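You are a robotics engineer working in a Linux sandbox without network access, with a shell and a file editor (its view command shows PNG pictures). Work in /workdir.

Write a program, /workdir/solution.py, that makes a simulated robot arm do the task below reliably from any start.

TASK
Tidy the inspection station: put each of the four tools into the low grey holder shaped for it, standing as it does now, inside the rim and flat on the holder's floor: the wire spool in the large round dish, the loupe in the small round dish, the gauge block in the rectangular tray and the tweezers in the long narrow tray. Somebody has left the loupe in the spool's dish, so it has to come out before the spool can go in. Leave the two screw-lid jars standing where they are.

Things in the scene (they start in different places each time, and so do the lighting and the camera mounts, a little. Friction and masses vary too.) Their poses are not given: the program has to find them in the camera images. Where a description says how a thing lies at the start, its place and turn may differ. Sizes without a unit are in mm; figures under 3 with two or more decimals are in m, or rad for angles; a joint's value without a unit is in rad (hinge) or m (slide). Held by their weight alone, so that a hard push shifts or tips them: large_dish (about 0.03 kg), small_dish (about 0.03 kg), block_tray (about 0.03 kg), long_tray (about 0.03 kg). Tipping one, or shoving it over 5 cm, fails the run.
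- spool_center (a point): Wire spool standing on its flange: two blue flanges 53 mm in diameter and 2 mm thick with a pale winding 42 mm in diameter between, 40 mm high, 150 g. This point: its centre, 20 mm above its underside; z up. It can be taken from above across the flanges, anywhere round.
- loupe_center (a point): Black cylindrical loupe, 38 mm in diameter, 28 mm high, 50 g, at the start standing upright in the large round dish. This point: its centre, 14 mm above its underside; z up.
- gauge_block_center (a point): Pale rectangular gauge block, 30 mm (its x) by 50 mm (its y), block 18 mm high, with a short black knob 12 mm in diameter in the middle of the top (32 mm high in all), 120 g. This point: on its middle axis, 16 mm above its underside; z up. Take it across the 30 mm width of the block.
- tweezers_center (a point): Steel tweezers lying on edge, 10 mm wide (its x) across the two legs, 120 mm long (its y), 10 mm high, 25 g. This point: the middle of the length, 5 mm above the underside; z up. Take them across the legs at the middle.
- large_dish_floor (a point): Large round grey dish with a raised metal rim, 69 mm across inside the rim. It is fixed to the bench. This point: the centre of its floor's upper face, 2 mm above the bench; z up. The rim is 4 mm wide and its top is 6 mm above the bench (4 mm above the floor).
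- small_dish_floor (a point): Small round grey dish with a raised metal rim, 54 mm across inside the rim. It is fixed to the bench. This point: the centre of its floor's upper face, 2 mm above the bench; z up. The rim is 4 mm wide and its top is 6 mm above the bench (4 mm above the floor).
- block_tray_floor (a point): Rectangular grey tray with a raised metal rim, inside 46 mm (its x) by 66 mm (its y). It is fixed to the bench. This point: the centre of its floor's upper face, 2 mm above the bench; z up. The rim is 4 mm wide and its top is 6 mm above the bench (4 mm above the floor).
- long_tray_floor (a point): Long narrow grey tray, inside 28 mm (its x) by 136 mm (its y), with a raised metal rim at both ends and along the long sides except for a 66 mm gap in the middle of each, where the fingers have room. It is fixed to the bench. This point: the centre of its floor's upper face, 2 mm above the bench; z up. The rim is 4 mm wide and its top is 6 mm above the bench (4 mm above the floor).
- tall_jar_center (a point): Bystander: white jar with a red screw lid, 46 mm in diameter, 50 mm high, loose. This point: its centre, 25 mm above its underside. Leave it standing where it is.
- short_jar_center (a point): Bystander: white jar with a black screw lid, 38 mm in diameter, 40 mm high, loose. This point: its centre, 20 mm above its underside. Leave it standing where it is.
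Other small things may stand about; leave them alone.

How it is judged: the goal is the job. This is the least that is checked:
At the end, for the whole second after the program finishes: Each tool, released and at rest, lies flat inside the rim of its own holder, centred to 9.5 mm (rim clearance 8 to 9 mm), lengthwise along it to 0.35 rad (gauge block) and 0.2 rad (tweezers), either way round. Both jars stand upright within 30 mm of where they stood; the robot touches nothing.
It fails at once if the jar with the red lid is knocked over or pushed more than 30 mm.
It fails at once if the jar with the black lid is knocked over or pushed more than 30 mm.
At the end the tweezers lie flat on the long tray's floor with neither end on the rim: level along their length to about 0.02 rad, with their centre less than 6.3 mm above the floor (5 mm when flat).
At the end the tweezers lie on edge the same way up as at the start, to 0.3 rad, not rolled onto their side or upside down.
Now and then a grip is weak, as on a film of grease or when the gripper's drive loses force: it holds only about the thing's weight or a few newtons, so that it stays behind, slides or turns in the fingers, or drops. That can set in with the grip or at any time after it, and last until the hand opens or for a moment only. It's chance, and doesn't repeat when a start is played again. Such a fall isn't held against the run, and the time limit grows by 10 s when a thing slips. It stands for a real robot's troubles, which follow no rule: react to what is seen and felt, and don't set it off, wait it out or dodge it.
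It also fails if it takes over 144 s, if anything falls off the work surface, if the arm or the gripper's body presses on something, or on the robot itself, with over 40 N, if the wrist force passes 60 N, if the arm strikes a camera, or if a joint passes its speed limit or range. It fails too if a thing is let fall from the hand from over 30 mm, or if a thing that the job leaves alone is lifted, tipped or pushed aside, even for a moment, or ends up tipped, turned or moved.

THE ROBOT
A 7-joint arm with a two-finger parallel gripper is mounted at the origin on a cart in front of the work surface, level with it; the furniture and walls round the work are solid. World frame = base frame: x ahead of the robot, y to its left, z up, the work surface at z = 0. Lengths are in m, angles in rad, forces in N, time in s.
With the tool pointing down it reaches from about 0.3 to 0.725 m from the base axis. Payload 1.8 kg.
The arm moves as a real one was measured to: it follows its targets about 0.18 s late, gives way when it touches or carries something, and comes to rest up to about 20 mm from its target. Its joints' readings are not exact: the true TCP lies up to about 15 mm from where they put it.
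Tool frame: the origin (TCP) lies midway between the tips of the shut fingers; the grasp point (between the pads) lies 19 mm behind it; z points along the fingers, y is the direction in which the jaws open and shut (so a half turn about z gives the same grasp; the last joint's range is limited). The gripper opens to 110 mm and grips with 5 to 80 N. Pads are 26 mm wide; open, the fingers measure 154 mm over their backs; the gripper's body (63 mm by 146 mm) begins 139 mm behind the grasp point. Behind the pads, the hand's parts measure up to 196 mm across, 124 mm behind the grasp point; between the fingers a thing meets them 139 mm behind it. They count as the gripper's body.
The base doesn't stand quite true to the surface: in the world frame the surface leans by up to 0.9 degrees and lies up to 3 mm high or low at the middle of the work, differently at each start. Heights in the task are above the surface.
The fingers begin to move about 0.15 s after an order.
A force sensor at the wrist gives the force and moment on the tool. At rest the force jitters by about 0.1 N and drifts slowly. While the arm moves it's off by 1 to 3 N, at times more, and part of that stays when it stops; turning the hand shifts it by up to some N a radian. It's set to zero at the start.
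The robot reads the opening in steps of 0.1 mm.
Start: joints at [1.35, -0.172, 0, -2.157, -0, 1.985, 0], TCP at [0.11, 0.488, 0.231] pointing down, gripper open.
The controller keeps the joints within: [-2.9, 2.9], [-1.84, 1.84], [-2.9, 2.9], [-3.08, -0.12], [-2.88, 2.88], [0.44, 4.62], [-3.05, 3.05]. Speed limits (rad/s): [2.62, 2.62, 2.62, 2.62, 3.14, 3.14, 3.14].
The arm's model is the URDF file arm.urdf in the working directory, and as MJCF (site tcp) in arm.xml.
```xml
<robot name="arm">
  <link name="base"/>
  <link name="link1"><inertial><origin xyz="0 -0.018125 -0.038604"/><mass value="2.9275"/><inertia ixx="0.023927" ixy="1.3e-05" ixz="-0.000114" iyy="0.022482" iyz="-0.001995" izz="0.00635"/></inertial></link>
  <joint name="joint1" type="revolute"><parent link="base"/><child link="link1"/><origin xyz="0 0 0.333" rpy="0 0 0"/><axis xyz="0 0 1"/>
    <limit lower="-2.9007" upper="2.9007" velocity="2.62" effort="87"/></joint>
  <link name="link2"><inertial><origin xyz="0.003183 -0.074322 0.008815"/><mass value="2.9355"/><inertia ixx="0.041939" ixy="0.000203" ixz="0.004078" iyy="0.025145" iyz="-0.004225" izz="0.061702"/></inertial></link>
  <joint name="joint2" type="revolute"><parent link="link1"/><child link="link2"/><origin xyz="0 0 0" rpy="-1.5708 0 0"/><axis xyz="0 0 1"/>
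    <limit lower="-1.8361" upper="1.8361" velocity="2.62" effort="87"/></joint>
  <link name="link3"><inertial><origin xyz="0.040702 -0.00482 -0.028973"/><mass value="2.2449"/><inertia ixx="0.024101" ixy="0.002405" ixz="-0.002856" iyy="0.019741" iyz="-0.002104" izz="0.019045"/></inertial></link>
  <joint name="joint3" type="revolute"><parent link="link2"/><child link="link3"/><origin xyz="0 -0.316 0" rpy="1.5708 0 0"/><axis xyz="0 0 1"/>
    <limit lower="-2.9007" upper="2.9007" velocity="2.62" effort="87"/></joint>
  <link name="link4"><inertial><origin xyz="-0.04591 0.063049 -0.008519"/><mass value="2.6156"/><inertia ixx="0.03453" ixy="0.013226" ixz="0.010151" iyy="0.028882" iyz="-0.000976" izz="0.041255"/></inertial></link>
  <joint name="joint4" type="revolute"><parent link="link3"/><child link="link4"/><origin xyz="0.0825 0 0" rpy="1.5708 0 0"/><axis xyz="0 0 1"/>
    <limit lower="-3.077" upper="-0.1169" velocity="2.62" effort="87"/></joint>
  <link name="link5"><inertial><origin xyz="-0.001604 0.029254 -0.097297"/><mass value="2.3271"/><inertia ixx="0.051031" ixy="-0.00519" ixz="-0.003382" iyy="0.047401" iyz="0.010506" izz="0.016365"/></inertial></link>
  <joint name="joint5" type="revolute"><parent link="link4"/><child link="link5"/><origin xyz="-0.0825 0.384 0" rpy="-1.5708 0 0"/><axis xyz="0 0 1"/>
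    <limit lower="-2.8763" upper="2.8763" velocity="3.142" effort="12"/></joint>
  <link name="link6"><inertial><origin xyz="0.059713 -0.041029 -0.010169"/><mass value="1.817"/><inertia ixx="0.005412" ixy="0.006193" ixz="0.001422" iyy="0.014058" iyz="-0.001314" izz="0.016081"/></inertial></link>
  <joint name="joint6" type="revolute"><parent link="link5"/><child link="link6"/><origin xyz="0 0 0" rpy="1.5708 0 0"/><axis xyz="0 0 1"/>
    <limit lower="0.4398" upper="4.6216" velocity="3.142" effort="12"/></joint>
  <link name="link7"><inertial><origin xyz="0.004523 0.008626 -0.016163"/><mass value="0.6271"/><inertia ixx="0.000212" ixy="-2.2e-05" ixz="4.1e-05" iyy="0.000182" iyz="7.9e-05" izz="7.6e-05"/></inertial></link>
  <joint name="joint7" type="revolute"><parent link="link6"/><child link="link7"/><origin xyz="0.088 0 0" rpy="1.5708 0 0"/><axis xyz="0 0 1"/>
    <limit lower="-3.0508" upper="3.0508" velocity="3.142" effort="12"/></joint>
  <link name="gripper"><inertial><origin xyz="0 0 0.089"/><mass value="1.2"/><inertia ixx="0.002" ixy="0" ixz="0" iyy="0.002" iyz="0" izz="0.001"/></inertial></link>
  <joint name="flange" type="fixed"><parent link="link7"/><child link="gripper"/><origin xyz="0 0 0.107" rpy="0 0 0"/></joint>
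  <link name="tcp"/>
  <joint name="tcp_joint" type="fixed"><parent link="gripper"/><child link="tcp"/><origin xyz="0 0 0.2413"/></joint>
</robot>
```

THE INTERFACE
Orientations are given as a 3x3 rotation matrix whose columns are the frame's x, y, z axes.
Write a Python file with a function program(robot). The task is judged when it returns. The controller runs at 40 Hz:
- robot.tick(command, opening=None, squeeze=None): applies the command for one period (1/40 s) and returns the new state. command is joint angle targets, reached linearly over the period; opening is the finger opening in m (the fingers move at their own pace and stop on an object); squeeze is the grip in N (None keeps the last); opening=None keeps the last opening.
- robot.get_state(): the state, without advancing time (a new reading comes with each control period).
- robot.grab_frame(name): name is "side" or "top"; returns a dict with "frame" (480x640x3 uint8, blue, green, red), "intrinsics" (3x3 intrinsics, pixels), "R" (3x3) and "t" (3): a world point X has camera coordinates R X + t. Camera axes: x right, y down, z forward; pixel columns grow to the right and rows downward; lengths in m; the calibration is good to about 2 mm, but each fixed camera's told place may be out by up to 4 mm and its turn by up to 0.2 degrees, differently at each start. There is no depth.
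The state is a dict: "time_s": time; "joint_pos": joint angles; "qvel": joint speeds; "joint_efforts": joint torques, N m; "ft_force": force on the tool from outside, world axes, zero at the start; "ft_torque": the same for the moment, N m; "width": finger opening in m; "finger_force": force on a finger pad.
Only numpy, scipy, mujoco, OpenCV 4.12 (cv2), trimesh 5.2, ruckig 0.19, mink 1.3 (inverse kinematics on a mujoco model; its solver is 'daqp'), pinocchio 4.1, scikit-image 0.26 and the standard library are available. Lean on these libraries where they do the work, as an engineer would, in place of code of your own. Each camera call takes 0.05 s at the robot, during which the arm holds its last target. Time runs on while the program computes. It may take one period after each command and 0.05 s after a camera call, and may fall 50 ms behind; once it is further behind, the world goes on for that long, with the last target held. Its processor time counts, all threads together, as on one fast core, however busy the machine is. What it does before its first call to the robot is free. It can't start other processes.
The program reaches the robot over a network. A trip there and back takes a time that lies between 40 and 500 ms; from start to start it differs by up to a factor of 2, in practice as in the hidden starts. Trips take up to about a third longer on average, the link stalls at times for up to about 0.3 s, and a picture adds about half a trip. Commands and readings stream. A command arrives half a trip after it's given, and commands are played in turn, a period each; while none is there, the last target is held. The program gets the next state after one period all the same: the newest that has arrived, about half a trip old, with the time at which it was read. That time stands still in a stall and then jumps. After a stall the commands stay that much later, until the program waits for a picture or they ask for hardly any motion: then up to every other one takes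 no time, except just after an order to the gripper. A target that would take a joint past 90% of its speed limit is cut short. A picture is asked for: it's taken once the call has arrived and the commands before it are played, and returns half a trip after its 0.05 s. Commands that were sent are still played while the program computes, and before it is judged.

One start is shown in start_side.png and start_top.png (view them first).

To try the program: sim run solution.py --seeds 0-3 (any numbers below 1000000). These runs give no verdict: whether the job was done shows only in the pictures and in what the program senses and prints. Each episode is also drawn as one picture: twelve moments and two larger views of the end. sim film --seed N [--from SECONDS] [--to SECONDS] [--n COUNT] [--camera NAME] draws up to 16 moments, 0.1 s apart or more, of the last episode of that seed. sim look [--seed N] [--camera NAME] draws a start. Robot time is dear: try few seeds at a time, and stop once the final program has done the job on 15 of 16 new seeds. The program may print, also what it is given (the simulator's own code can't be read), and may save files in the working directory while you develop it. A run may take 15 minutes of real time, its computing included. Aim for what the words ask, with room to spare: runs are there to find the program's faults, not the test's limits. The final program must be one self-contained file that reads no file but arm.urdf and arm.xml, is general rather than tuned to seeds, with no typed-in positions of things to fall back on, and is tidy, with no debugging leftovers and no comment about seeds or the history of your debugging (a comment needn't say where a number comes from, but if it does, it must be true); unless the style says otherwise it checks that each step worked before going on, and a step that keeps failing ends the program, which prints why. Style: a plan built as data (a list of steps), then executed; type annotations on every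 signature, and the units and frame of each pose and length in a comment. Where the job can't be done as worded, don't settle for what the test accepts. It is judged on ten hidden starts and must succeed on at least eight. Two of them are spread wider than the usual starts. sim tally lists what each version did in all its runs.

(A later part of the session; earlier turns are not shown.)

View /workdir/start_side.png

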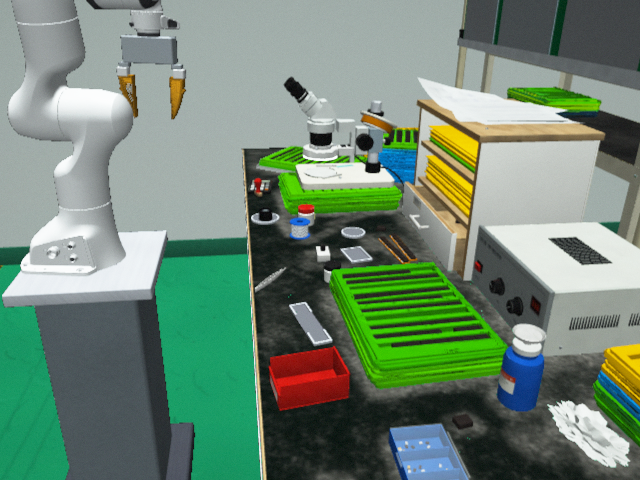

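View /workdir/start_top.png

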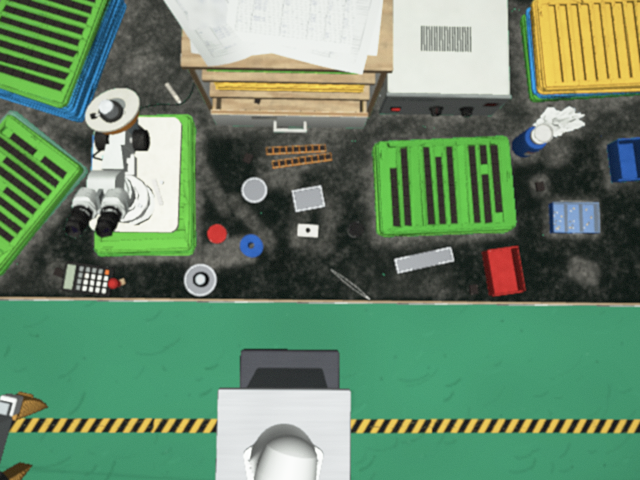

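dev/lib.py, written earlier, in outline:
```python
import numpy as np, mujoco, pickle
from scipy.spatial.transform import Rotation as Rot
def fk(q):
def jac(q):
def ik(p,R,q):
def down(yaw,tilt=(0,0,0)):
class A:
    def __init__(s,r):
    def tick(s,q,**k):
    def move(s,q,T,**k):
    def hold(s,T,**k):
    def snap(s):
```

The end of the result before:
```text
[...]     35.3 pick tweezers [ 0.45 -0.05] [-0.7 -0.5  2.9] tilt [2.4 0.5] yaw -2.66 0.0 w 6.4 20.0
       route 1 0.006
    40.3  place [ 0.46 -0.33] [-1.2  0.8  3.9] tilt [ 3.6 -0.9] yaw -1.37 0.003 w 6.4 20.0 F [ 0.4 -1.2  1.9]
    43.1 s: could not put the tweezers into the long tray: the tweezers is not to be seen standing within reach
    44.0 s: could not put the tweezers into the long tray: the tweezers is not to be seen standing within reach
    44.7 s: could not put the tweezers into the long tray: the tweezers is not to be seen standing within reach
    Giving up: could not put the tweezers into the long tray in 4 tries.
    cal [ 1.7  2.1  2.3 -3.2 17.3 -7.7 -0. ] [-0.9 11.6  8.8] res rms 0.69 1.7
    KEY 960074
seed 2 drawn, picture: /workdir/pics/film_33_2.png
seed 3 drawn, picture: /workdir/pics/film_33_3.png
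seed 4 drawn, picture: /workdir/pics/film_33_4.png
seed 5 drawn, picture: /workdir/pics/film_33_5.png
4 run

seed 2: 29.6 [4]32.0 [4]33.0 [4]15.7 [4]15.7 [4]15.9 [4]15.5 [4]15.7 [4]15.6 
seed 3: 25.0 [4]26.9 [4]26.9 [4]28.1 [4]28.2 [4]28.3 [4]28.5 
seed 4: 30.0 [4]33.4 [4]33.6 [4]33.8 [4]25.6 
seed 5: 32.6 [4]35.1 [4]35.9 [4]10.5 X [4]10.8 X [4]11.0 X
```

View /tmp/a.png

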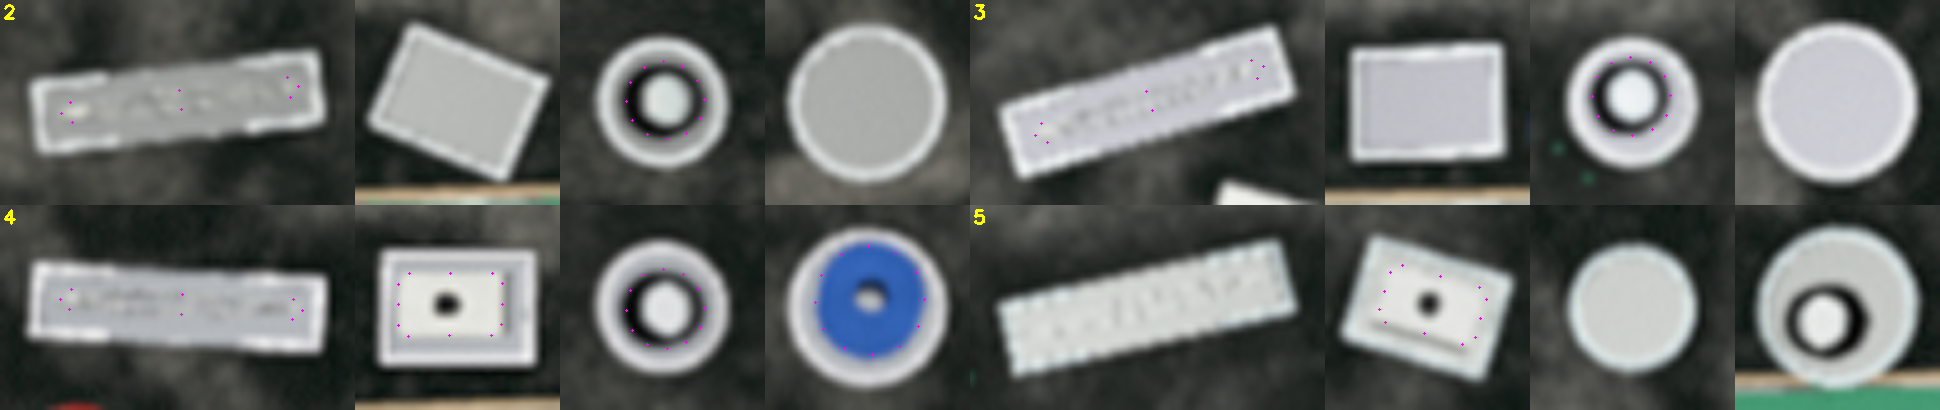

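```bash
cd /workdir; cat > dev/tr.py <<'E'
import sys,pickle; sys.path.insert(0,'dev')
from lib import *
log,pics=pickle.load(open(f'dev/runs/s{sys.argv[1]}.pkl','rb')); a,b=map(float,sys.argv[2:4]); last=None
for c,s,k in log:
    if a<s['time_s']<b:
        cur=(round(s['width']*1e3,1),round(s['finger_force']))
        if cur!=last or len(sys.argv)>4: print(round(s['time_s'],2),cur,(fk(s['joint_pos'])[0]*1e3).round(1),s['ft_force'].round(1),{x:round(float(y),4) for x,y in k.items()})
        last=cur
E
python dev/tr.py 2 13.3 16; echo; python dev/tr.py 2 22.8 25.5; echo; python dev/tr.py 3 39.1 42; echo;  python dev/tr.py 3 49.6 51; echo; python dev/tr.py 5 11.7 16.3;echo; python dev/tr.py 5 24.8 27.5; sim film --seed 3 --from 39 --to 43 --n 8 --camera side
```

```text
13.32 (17.5, 0) [ 463.4 -259.6    3. ] [-0.8  0.3  0.1] {'opening': 0.0}
13.38 (15.0, 0) [ 463.4 -259.6    3. ] [-0.8  0.1  0.2] {}
13.39 (14.6, 0) [ 463.4 -259.6    3. ] [-0.7  0.3  0.2] {}
13.42 (13.6, 0) [ 463.4 -259.7    3. ] [-1.   0.2 -0.1] {}
13.45 (12.1, 0) [ 463.4 -259.7    3. ] [-0.9  0.2  0.1] {}
13.47 (10.9, 0) [ 463.4 -259.7    3. ] [-0.6  0.2 -0. ] {}
13.5 (9.7, 0) [ 463.4 -259.6    3. ] [-1.   0.3 -0. ] {}
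13.53 (8.6, 5) [ 463.4 -259.7    3. ] [-0.7  0.2  0.1] {}
13.55 (7.5, 15) [ 463.4 -259.6    3. ] [-0.9  0.2  0.1] {}
13.57 (7.4, 20) [ 463.4 -259.7    3. ] [-0.9  0.2  0.1] {}
13.69 (6.7, 15) [ 463.4 -259.6    3. ] [-0.8  0.2  0.1] {}
13.71 (7.6, 8) [ 463.4 -259.7    3. ] [-0.9  0.2  0.1] {}
13.73 (8.8, 3) [ 463.4 -259.6    3. ] [-0.8  0.3  0.2] {}
13.81 (9.5, 1) [ 463.4 -259.6    3. ] [-0.9  0.3  0.2] {}
14.11 (9.4, 1) [ 463.4 -259.7    6.2] [-0.4  0.2 -1.4] {}
14.15 (8.6, 1) [ 463.5 -259.7    9.5] [-0.5  0.2 -0.9] {}
14.18 (5.6, 0) [ 463.5 -259.8   11.9] [-0.6  0.3 -0.5] {}
14.2 (3.3, 0) [ 463.6 -259.9   14.4] [-1.   0.1 -0.2] {}
14.22 (2.0, 0) [ 463.7 -260.    17.1] [-1.2  0.2 -0.1] {}
14.26 (1.0, 0) [ 463.9 -260.1   20.5] [-0.9  0.5  0.5] {}
14.28 (0.6, 0) [ 464.  -260.2   22.9] [-0.8  0.4  0.7] {}
14.32 (0.4, 0) [ 464.  -260.3   25.6] [-0.4  0.6  1.1] {}
15.13 (1.5, 0) [ 464.  -260.2   28.9] [-0.8  0.4 -0. ] {'opening': 0.0188, 'squeeze': 20.0}
15.15 (2.1, 0) [ 464.  -260.2   28.9] [-0.9  0.4  0.2] {'opening': 0.02, 'squeeze': 20.0}
15.17 (2.8, 0) [ 464.  -260.3   28.9] [-1.   0.3 -0. ] {}
15.19 (3.7, 0) [ 464.  -260.2   28.9] [-1.   0.4 -0.2] {}
15.22 (5.4, 0) [ 464.  -260.2   28.9] [-0.8  0.4 -0. ] {}
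15.25 (6.6, 0) [ 464.  -260.3   28.9] [-0.9  0.3 -0. ] {}
15.28 (8.1, 0) [ 464.  -260.2   28.9] [-1.   0.4 -0.1] {}
15.31 (9.4, 0) [ 464.  -260.2   28.9] [-0.8  0.4  0. ] {}
15.33 (10.6, 0) [ 464.1 -260.2   28.9] [-1.   0.3  0.1] {}
15.36 (11.8, 0) [ 464.  -260.2   28.9] [-0.9  0.4 -0. ] {}
15.38 (13.0, 0) [ 464.  -260.2   28.9] [-0.8  0.5 -0. ] {}
15.42 (14.5, 0) [ 464.1 -260.2   28.9] [-0.8  0.3 -0. ] {}
15.44 (15.8, 0) [ 464.  -260.2   28.9] [-0.8  0.4  0. ] {}
15.45 (16.3, 0) [ 464.  -260.3   28.9] [-0.8  0.4  0.1] {}
15.47 (17.5, 0) [ 464.  -260.3   28.9] [-0.9  0.4  0.1] {}
15.5 (18.5, 0) [ 464.  -260.3   28.9] [-0.9  0.4  0.1] {}
15.55 (19.5, 0) [ 464.1 -260.3   28.9] [-0.8  0.4  0. ] {}
15.57 (19.7, 0) [ 464.  -260.2   28.9] [-0.9  0.4  0.1] {}
15.59 (19.8, 0) [ 464.1 -260.2   28.9] [-1.   0.3  0. ] {}
15.62 (19.9, 0) [ 464.  -260.3   28.9] [-0.9  0.4  0.1] {}
15.71 (20.0, 0) [ 464.  -260.2   28.9] [-0.8  0.4  0.1] {}

22.81 (27.9, 0) [ 462.9 -259.9    2.9] [-1.   0.3 -0.2] {'opening': 0.0109, 'squeeze': 20.0}
22.82 (27.2, 0) [ 462.9 -259.9    2.9] [-0.8  0.2  0. ] {'opening': 0.0097, 'squeeze': 20.0}
22.85 (26.0, 0) [ 463.  -259.9    2.9] [-0.8  0.1  0.1] {'opening': 0.0085, 'squeeze': 20.0}
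22.88 (24.8, 0) [ 462.9 -259.9    2.9] [-1.   0.3 -0.2] {'opening': 0.0073, 'squeeze': 20.0}
22.9 (23.7, 0) [ 462.9 -259.9    2.9] [-1.   0.2 -0. ] {'opening': 0.0061, 'squeeze': 20.0}
22.93 (22.4, 0) [ 462.9 -259.9    2.9] [-0.8  0.2  0.1] {'opening': 0.0049, 'squeeze': 20.0}
22.96 (20.7, 0) [ 462.9 -259.9    2.9] [-1.1  0.3 -0.2] {'opening': 0.0036, 'squeeze': 20.0}
22.98 (19.5, 0) [ 462.9 -259.9    2.9] [-0.9  0.3  0. ] {'opening': 0.0024, 'squeeze': 20.0}
23.01 (18.3, 0) [ 462.9 -259.9    2.9] [-0.8  0.2  0.1] {'opening': 0.0012, 'squeeze': 20.0}
23.03 (17.1, 0) [ 463.  -259.9    2.9] [-0.9  0.2 -0.1] {'opening': 0.0, 'squeeze': 20.0}
23.06 (15.8, 0) [ 462.9 -259.9    2.9] [-1.   0.2  0. ] {'opening': 0.0}
23.08 (14.6, 0) [ 462.9 -259.9    2.9] [-0.8  0.2  0.1] {}
23.11 (13.4, 0) [ 462.9 -259.9    2.9] [-0.9  0.1  0.1] {}
23.12 (13.0, 0) [ 462.9 -259.9    2.9] [-1.   0.2 -0. ] {}
23.14 (11.8, 0) [ 462.9 -259.9    2.9] [-0.9  0.2  0.1] {}
23.17 (10.6, 0) [ 462.9 -259.9    2.9] [-0.7  0.1  0.2] {}
23.21 (8.6, 5) [ 462.9 -259.9    2.9] [-0.9  0.2  0.2] {}
23.23 (7.5, 11) [ 462.9 -259.8    2.9] [-0.9  0.3  0.2] {}
23.24 (7.0, 14) [ 462.9 -259.9    2.9] [-0.9  0.2  0.1] {}
23.27 (6.3, 20) [ 463.  -259.9    2.9] [-0.8  0.2  0.1] {}
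23.29 (6.2, 20) [ 463.  -259.9    2.9] [-0.9  0.2  0.3] {}
23.4 (7.2, 11) [ 462.9 -259.9    2.9] [-0.9  0.3  0.1] {}
23.43 (8.5, 4) [ 462.9 -259.9    2.9] [-0.9  0.2 -0. ] {}
23.45 (9.2, 2) [ 463.  -259.9    2.9] [-0.9  0.2  0. ] {}
23.48 (9.5, 1) [ 463.  -259.9    2.9] [-1.   0.2  0.1] {}
23.49 (9.6, 1) [ 462.9 -259.9    3. ] [-0.9  0.1  0.2] {}
23.77 (9.5, 1) [ 463.  -259.9    4.7] [-0.8  0.4 -1.2] {}
23.81 (9.4, 1) [ 463.  -259.9    7.1] [-1.1 -0.  -0.9] {}
23.83 (9.0, 0) [ 463.  -259.9    9.2] [-0.9  0.1 -0.8] {}
23.85 (7.7, 0) [ 463.  -260.    10.7] [-0.6  0.  -0.5] {}
23.88 (4.5, 0) [ 463.1 -260.    13.2] [-0.9  0.2 -0.7] {}
23.9 (2.6, 0) [ 463.2 -260.1   15.7] [-1.2  0.3  0.2] {}
23.96 (0.8, 0) [ 463.4 -260.3   21.6] [-1.1 -0.1  0.6] {}
23.98 (0.6, 0) [ 463.5 -260.3   23.1] [-1.2 -0.1  0.8] {}
23.99 (0.4, 0) [ 463.6 -260.3   24.4] [-1.1  0.   1.1] {}
24.81 (0.7, 0) [ 463.5 -260.3   28.2] [-0.9  0.2 -0.1] {'opening': 0.0163, 'squeeze': 20.0}
24.82 (1.0, 0) [ 463.5 -260.3   28.2] [-0.9  0.3  0. ] {'opening': 0.0176, 'squeeze': 20.0}
24.84 (1.5, 0) [ 463.5 -260.2   28.2] [-0.8  0.3  0.1] {'opening': 0.0188, 'squeeze': 20.0}
24.87 (2.4, 0) [ 463.5 -260.3   28.2] [-0.9  0.   0.1] {'opening': 0.02, 'squeeze': 20.0}
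24.91 (4.2, 0) [ 463.5 -260.2   28.2] [-0.8  0.4  0.1] {}
24.93 (5.4, 0) [ 463.5 -260.2   28.2] [-0.8  0.2  0.1] {}
24.96 (6.6, 0) [ 463.5 -260.2   28.2] [-0.8  0.1 -0. ] {}
24.98 (7.7, 0) [ 463.5 -260.2   28.2] [-0.8  0.2  0. ] {}
25.01 (8.9, 0) [ 463.5 -260.2   28.2] [-0.7  0.3  0.2] {}
25.02 (9.7, 0) [ 463.5 -260.3   28.2] [-0.8  0.2  0.1] {}
25.05 (10.9, 0) [ 463.5 -260.2   28.2] [-0.9  0.1 -0.1] {}
25.06 (11.4, 0) [ 463.5 -260.2   28.2] [-0.8  0.2 -0. ] {}
25.19 (17.9, 0) [ 463.5 -260.2   28.2] [-0.8  0.2 -0. ] {}
25.22 (18.8, 0) [ 463.5 -260.2   28.2] [-0.8  0.2 -0.1] {}
25.24 (19.2, 0) [ 463.5 -260.3   28.2] [-0.7  0.3  0.1] {}
25.27 (19.6, 0) [ 463.5 -260.2   28.2] [-0.7  0.2  0.1] {}
25.29 (19.7, 0) [ 463.5 -260.2   28.2] [-0.8  0.2 -0.1] {}
25.32 (19.9, 0) [ 463.5 -260.2   28.2] [-0.8  0.3 -0.1] {}
25.41 (20.0, 0) [ 463.5 -260.2   28.2] [-0.8  0.3 -0. ] {}

39.12 (60.8, 0) [403.5 196.8   8.6] [-0.3 -0.5  0.1] {}
39.15 (59.6, 0) [403.5 196.8   8.6] [-0.5 -0.6  0.1] {}
39.16 (59.3, 0) [403.4 196.8   8.6] [-0.5 -0.6 -0.1] {}
39.18 (58.1, 0) [403.4 196.7   8.6] [-0.4 -0.6  0.1] {}
39.21 (56.9, 0) [403.5 196.8   8.6] [-0.4 -0.5  0.1] {}
39.24 (55.2, 0) [403.4 196.8   8.6] [-0.5 -0.6  0.1] {}
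39.27 (54.0, 0) [403.4 196.8   8.6] [-0.3 -0.5  0. ] {}
39.29 (52.8, 0) [403.4 196.8   8.6] [ 0.2 -0.6 -0.1] {}
39.32 (51.6, 0) [403.5 196.8   8.6] [ 0.  -0.7  0.2] {}
39.34 (50.4, 0) [403.4 196.8   8.6] [-0.4 -0.3  0. ] {}
39.37 (49.2, 2) [403.5 196.8   8.6] [-0.8 -0.3  0. ] {}
39.4 (47.6, 12) [403.5 196.8   8.6] [-0.5 -0.5 -0.2] {}
39.42 (46.5, 23) [403.5 196.8   8.6] [-0.6 -0.5 -0.2] {}
39.45 (45.8, 30) [403.4 196.8   8.6] [-0.5 -0.5 -0.1] {}
39.52 (40.6, 31) [403.4 196.8   8.6] [-0.2 -0.7  0.2] {}
39.59 (40.3, 30) [403.4 196.8   8.6] [-0.2 -0.7  0.3] {}
40.33 (40.4, 30) [403.8 197.    8.4] [-1.7 -1.   3.2] {}
41.16 (40.8, 23) [405.1 197.6   8.3] [-0.5 -1.   0.7] {'opening': 0.0559, 'squeeze': 30.0}
41.18 (41.7, 17) [405.1 197.6   8.3] [-0.8 -0.8  1.3] {'opening': 0.057, 'squeeze': 30.0}
41.22 (42.9, 14) [405.  197.6   8.2] [-1.  -0.6  1.2] {'opening': 0.0582, 'squeeze': 30.0}
41.25 (44.3, 10) [405.  197.6   8.2] [-0.9 -0.6  1.5] {'opening': 0.0594, 'squeeze': 30.0}
41.27 (45.4, 7) [405.  197.6   8.1] [-0.6 -0.3  1.4] {'opening': 0.0606, 'squeeze': 30.0}
41.3 (46.5, 5) [405.  197.6   8.2] [-0.7 -0.4  1.2] {'opening': 0.0618, 'squeeze': 30.0}
41.31 (46.9, 5) [404.9 197.6   8.1] [-0.4 -0.3  1.2] {'opening': 0.063, 'squeeze': 30.0}
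41.33 (47.9, 3) [404.9 197.6   8.1] [-0.4 -0.2  1.1] {}
41.38 (49.1, 2) [404.9 197.6   8.1] [-0.3 -0.4  0.8] {}
41.4 (49.9, 1) [404.9 197.6   8.1] [-0.4 -0.4  0.6] {}
41.41 (50.3, 0) [404.9 197.5   8.1] [-0.4 -0.4  0.5] {}
41.42 (50.6, 0) [404.9 197.5   8.1] [-0.5 -0.7  0.4] {}
41.44 (51.7, 0) [404.9 197.5   8. ] [-0.5 -0.7  0.1] {}
41.49 (53.9, 0) [404.7 197.5   7.8] [-0.6 -0.7 -0. ] {}
41.52 (55.0, 0) [404.6 197.4   7.6] [-0.6 -0.7 -0.1] {}
41.53 (55.9, 0) [404.5 197.4   7.5] [-0.6 -0.4 -0.1] {}
41.56 (57.0, 0) [404.4 197.3   7.3] [-0.5 -0.5 -0. ] {}
41.58 (58.2, 0) [404.3 197.3   7.2] [-0.3 -0.5  0.1] {}
41.62 (59.7, 0) [404.1 197.2   6.9] [-0.4 -0.5  0.1] {}
41.64 (60.9, 0) [404.1 197.2   6.8] [-0.6 -0.5 -0. ] {}
41.66 (61.6, 0) [404.  197.1   6.7] [-0.6 -0.5 -0.1] {}
41.68 (62.2, 0) [404.  197.1   6.6] [-0.7 -0.6 -0.1] {}
41.71 (62.5, 0) [403.9 197.1   6.5] [-0.8 -0.7 -0.1] {}
41.73 (62.7, 0) [403.8 197.    6.4] [-0.5 -0.7 -0.2] {}
41.75 (62.8, 0) [403.8 197.    6.4] [-0.5 -0.7 -0.1] {}
41.77 (62.9, 0) [403.8 197.    6.4] [-0.5 -0.6 -0.1] {}
41.87 (63.0, 0) [403.8 197.    6.3] [-0.4 -0.6  0.2] {}

49.65 (40.4, 30) [403.9 197.4   8.8] [-0.2 -0.6 -0.1] {'opening': 0.0439, 'squeeze': 30.0}
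49.92 (41.0, 22) [403.9 197.4   8.8] [-0.5 -0.6 -0. ] {'opening': 0.057, 'squeeze': 30.0}
49.93 (41.4, 18) [403.9 197.4   8.8] [-0.6 -0.6 -0.1] {'opening': 0.0582, 'squeeze': 30.0}
49.96 (42.2, 14) [403.9 197.4   8.8] [-1.  -0.5  0.1] {'opening': 0.0594, 'squeeze': 30.0}
49.98 (43.2, 12) [403.8 197.4   8.7] [-0.8 -0.5 -0.1] {'opening': 0.0606, 'squeeze': 30.0}
50.01 (44.3, 10) [403.8 197.4   8.7] [-0.8 -0.5  0. ] {'opening': 0.0618, 'squeeze': 30.0}
50.03 (45.4, 7) [403.8 197.4   8.7] [-0.9 -0.4  0.1] {'opening': 0.063, 'squeeze': 30.0}
50.07 (46.9, 5) [403.8 197.4   8.7] [-0.8 -0.4  0.1] {}
50.09 (48.1, 3) [403.9 197.4   8.8] [-0.6 -0.3 -0. ] {}
50.12 (49.5, 1) [403.8 197.4   8.8] [-0.6 -0.4  0.1] {}
50.15 (50.6, 0) [403.9 197.4   8.8] [-0.6 -0.5  0. ] {}
50.18 (52.3, 0) [403.8 197.4   8.7] [-0.3 -0.4  0.1] {}
50.21 (53.5, 0) [403.8 197.4   8.8] [-0.4 -0.5  0. ] {}
50.22 (53.8, 0) [403.9 197.4   8.8] [-0.4 -0.6 -0. ] {}
50.24 (55.0, 0) [403.8 197.4   8.7] [-0.5 -0.5  0.2] {}
50.27 (56.2, 0) [403.8 197.4   8.8] [-0.4 -0.6  0.2] {}
50.29 (57.4, 0) [403.8 197.4   8.7] [-0.5 -0.5 -0. ] {}
50.32 (58.5, 0) [403.8 197.4   8.8] [-0.5 -0.5  0. ] {}
50.33 (59.4, 0) [403.9 197.4   8.8] [-0.4 -0.4  0. ] {}
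50.36 (60.6, 0) [403.9 197.4   8.8] [-0.4 -0.5  0. ] {}
50.39 (61.8, 0) [403.9 197.4   8.8] [-0.5 -0.5 -0. ] {}
50.42 (62.3, 0) [403.9 197.4   8.8] [-0.4 -0.5  0.1] {}
50.44 (62.6, 0) [403.8 197.4   8.8] [-0.5 -0.5  0. ] {}
50.47 (62.7, 0) [403.9 197.4   8.8] [-0.4 -0.4  0. ] {}
50.49 (62.8, 0) [403.9 197.4   8.8] [-0.4 -0.5 -0. ] {}
50.55 (62.9, 0) [403.9 197.4   8.8] [-0.5 -0.5  0. ] {}
50.6 (63.0, 0) [403.9 197.4   8.8] [-0.4 -0.5  0. ] {}

11.72 (35.1, 0) [ 468.9 -188.4    8.7] [ 1.  -0.5 -0.1] {'opening': 0.02, 'squeeze': 30.0}
11.76 (33.4, 0) [ 468.9 -188.4    8.7] [ 1.  -0.6  0. ] {'opening': 0.0}
11.77 (33.0, 0) [ 468.9 -188.4    8.7] [ 1.  -0.5  0.1] {}
11.82 (30.3, 0) [ 468.9 -188.4    8.7] [ 1.  -1.   0.1] {}
11.84 (29.4, 3) [ 468.9 -188.4    8.7] [ 0.9 -0.7  0.1] {}
11.87 (28.3, 11) [ 468.9 -188.4    8.7] [ 1.1 -0.5  0.2] {}
11.9 (27.6, 30) [ 468.8 -188.4    8.7] [ 1.  -0.7  0.1] {}
15.03 (27.3, 18) [ 567.7 -114.6   28.4] [ 0.7 -1.  -1.2] {}
15.05 (27.8, 12) [ 567.8 -114.5   27. ] [ 0.4 -1.1 -1.3] {}
15.07 (27.7, 11) [ 567.8 -114.4   25.8] [ 0.5 -1.2 -1.6] {}
15.11 (25.2, 30) [ 567.8 -114.3   24.4] [ 0.3 -1.3 -2.7] {}
15.12 (25.1, 30) [ 567.8 -114.3   24.1] [ 0.4 -1.4 -2.7] {}
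15.78 (25.2, 30) [ 568.1 -114.3   15.1] [-0.8 -1.2  3. ] {}

24.82 (21.1, 0) [452.  -50.9   4.3] [-0.1 -1.4 -0.1] {'opening': 0.0061, 'squeeze': 20.0}
24.85 (19.9, 0) [452.  -50.9   4.4] [ 0.1 -1.5 -0.2] {'opening': 0.0049, 'squeeze': 20.0}
24.88 (18.7, 0) [452.  -50.8   4.4] [ 0.  -1.4 -0.1] {'opening': 0.0036, 'squeeze': 20.0}
24.89 (17.8, 0) [452.  -50.9   4.4] [-0.  -1.4 -0.1] {'opening': 0.0024, 'squeeze': 20.0}
24.93 (15.8, 0) [452.  -50.9   4.3] [-0.2 -1.4 -0.2] {'opening': 0.0012, 'squeeze': 20.0}
24.96 (14.6, 0) [452.1 -50.8   4.4] [-0.  -1.4 -0.2] {'opening': 0.0, 'squeeze': 20.0}
24.98 (13.9, 0) [452.1 -50.9   4.4] [-0.1 -1.5 -0.2] {'opening': 0.0}
25.0 (12.7, 0) [452.1 -50.8   4.4] [-0.  -1.5 -0.2] {}
25.02 (11.4, 0) [452.  -50.8   4.3] [-0.  -1.5 -0.2] {}
25.05 (10.2, 0) [452.  -50.8   4.3] [ 0.  -1.3 -0.2] {}
25.07 (9.0, 3) [452.  -50.8   4.3] [-0.  -1.4 -0.1] {}
25.1 (7.9, 8) [452.  -50.9   4.3] [-0.1 -1.4 -0.1] {}
25.13 (6.4, 20) [452.  -50.8   4.3] [-0.1 -1.4 -0.1] {}
25.16 (6.3, 20) [452.  -50.9   4.4] [-0.  -1.5 -0.1] {}
25.27 (7.2, 11) [452.  -50.8   4.4] [-0.  -1.5 -0.1] {}
25.3 (8.5, 4) [452.1 -50.9   4.4] [-0.  -1.5 -0.2] {}
25.33 (9.2, 2) [452.1 -50.9   4.4] [ 0.1 -1.4 -0.1] {}
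25.36 (9.4, 1) [452.  -50.8   4.4] [ 0.  -1.4 -0.1] {}
25.41 (9.5, 1) [452.  -50.8   4.4] [ 0.  -1.4 -0.1] {}
25.57 (9.4, 1) [452.  -50.9   6. ] [ 0.  -1.3 -1.7] {}
25.6 (9.2, 1) [451.9 -50.8   7.3] [-0.1 -1.5 -1.8] {}
25.62 (9.1, 1) [451.9 -50.9   8.4] [-0.2 -1.4 -1.3] {}
25.64 (8.6, 1) [451.9 -50.9  10.4] [ 0.5 -1.4 -1.4] {}
25.68 (4.2, 0) [452.  -50.9  14.3] [ 0.6 -1.1 -0.4] {}
25.7 (2.9, 0) [452.1 -50.9  16. ] [ 0.4 -1.2 -0.2] {}
25.73 (1.8, 0) [452.3 -51.   18.6] [ 0.3 -1.1  0.3] {}
25.75 (1.0, 0) [452.4 -51.   21. ] [-0.  -1.2  0.6] {}
25.77 (0.7, 0) [452.5 -51.1  22.6] [ 0.  -1.4  0.9] {}
25.79 (0.4, 0) [452.6 -51.1  24.7] [ 0.  -1.8  1.1] {}
26.56 (0.8, 0) [452.7 -51.1  28.9] [-0.  -1.5 -0.1] {'opening': 0.0139, 'squeeze': 20.0}
26.58 (1.5, 0) [452.7 -51.1  28.9] [ 0.  -1.4 -0.1] {'opening': 0.0151, 'squeeze': 20.0}
26.6 (2.1, 0) [452.7 -51.1  28.9] [ 0.  -1.5 -0.1] {'opening': 0.0163, 'squeeze': 20.0}
26.62 (3.1, 0) [452.7 -51.1  28.9] [ 0.  -1.4 -0.1] {'opening': 0.0176, 'squeeze': 20.0}
26.66 (4.6, 0) [452.7 -51.1  28.9] [ 0.1 -1.5 -0. ] {'opening': 0.0188, 'squeeze': 20.0}
26.68 (5.4, 0) [452.7 -51.1  28.9] [ 0.  -1.5 -0.1] {'opening': 0.02, 'squeeze': 20.0}
26.7 (6.6, 0) [452.7 -51.1  28.9] [ 0.1 -1.4 -0.1] {}
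26.73 (7.7, 0) [452.7 -51.1  28.9] [ 0.  -1.5 -0. ] {}
26.75 (8.9, 0) [452.7 -51.1  28.9] [ 0.  -1.5 -0.1] {}
26.77 (10.1, 0) [452.7 -51.1  28.9] [-0.  -1.4 -0. ] {}
26.81 (11.8, 0) [452.7 -51.1  28.9] [-0.  -1.4 -0.1] {}
26.82 (12.7, 0) [452.7 -51.1  28.9] [ 0.  -1.5 -0.1] {}
26.85 (13.9, 0) [452.7 -51.1  28.9] [ 0.1 -1.4 -0.2] {}
26.88 (15.1, 0) [452.7 -51.1  28.9] [ 0.1 -1.4 -0. ] {}
26.9 (16.3, 0) [452.7 -51.1  28.9] [ 0.1 -1.4 -0.1] {}
26.92 (17.1, 0) [452.7 -51.1  28.9] [ 0.  -1.4 -0.2] {}
26.94 (18.3, 0) [452.7 -51.1  28.9] [ 0.  -1.5 -0.2] {}
26.98 (19.1, 0) [452.7 -51.1  28.9] [-0.  -1.4 -0. ] {}
27.0 (19.5, 0) [452.7 -51.1  28.9] [ 0.1 -1.5 -0. ] {}
27.02 (19.7, 0) [452.7 -51.1  28.9] [ 0.  -1.5 -0. ] {}
27.05 (19.8, 0) [452.7 -51.1  28.9] [ 0.1 -1.5 -0.2] {}
27.07 (19.9, 0) [452.7 -51.1  28.9] [ 0.1 -1.4 -0.1] {}
27.15 (20.0, 0) [452.7 -51.1  28.9] [ 0.1 -1.4 -0.1] {}
picture: /workdir/pics/part_0_3.png
```

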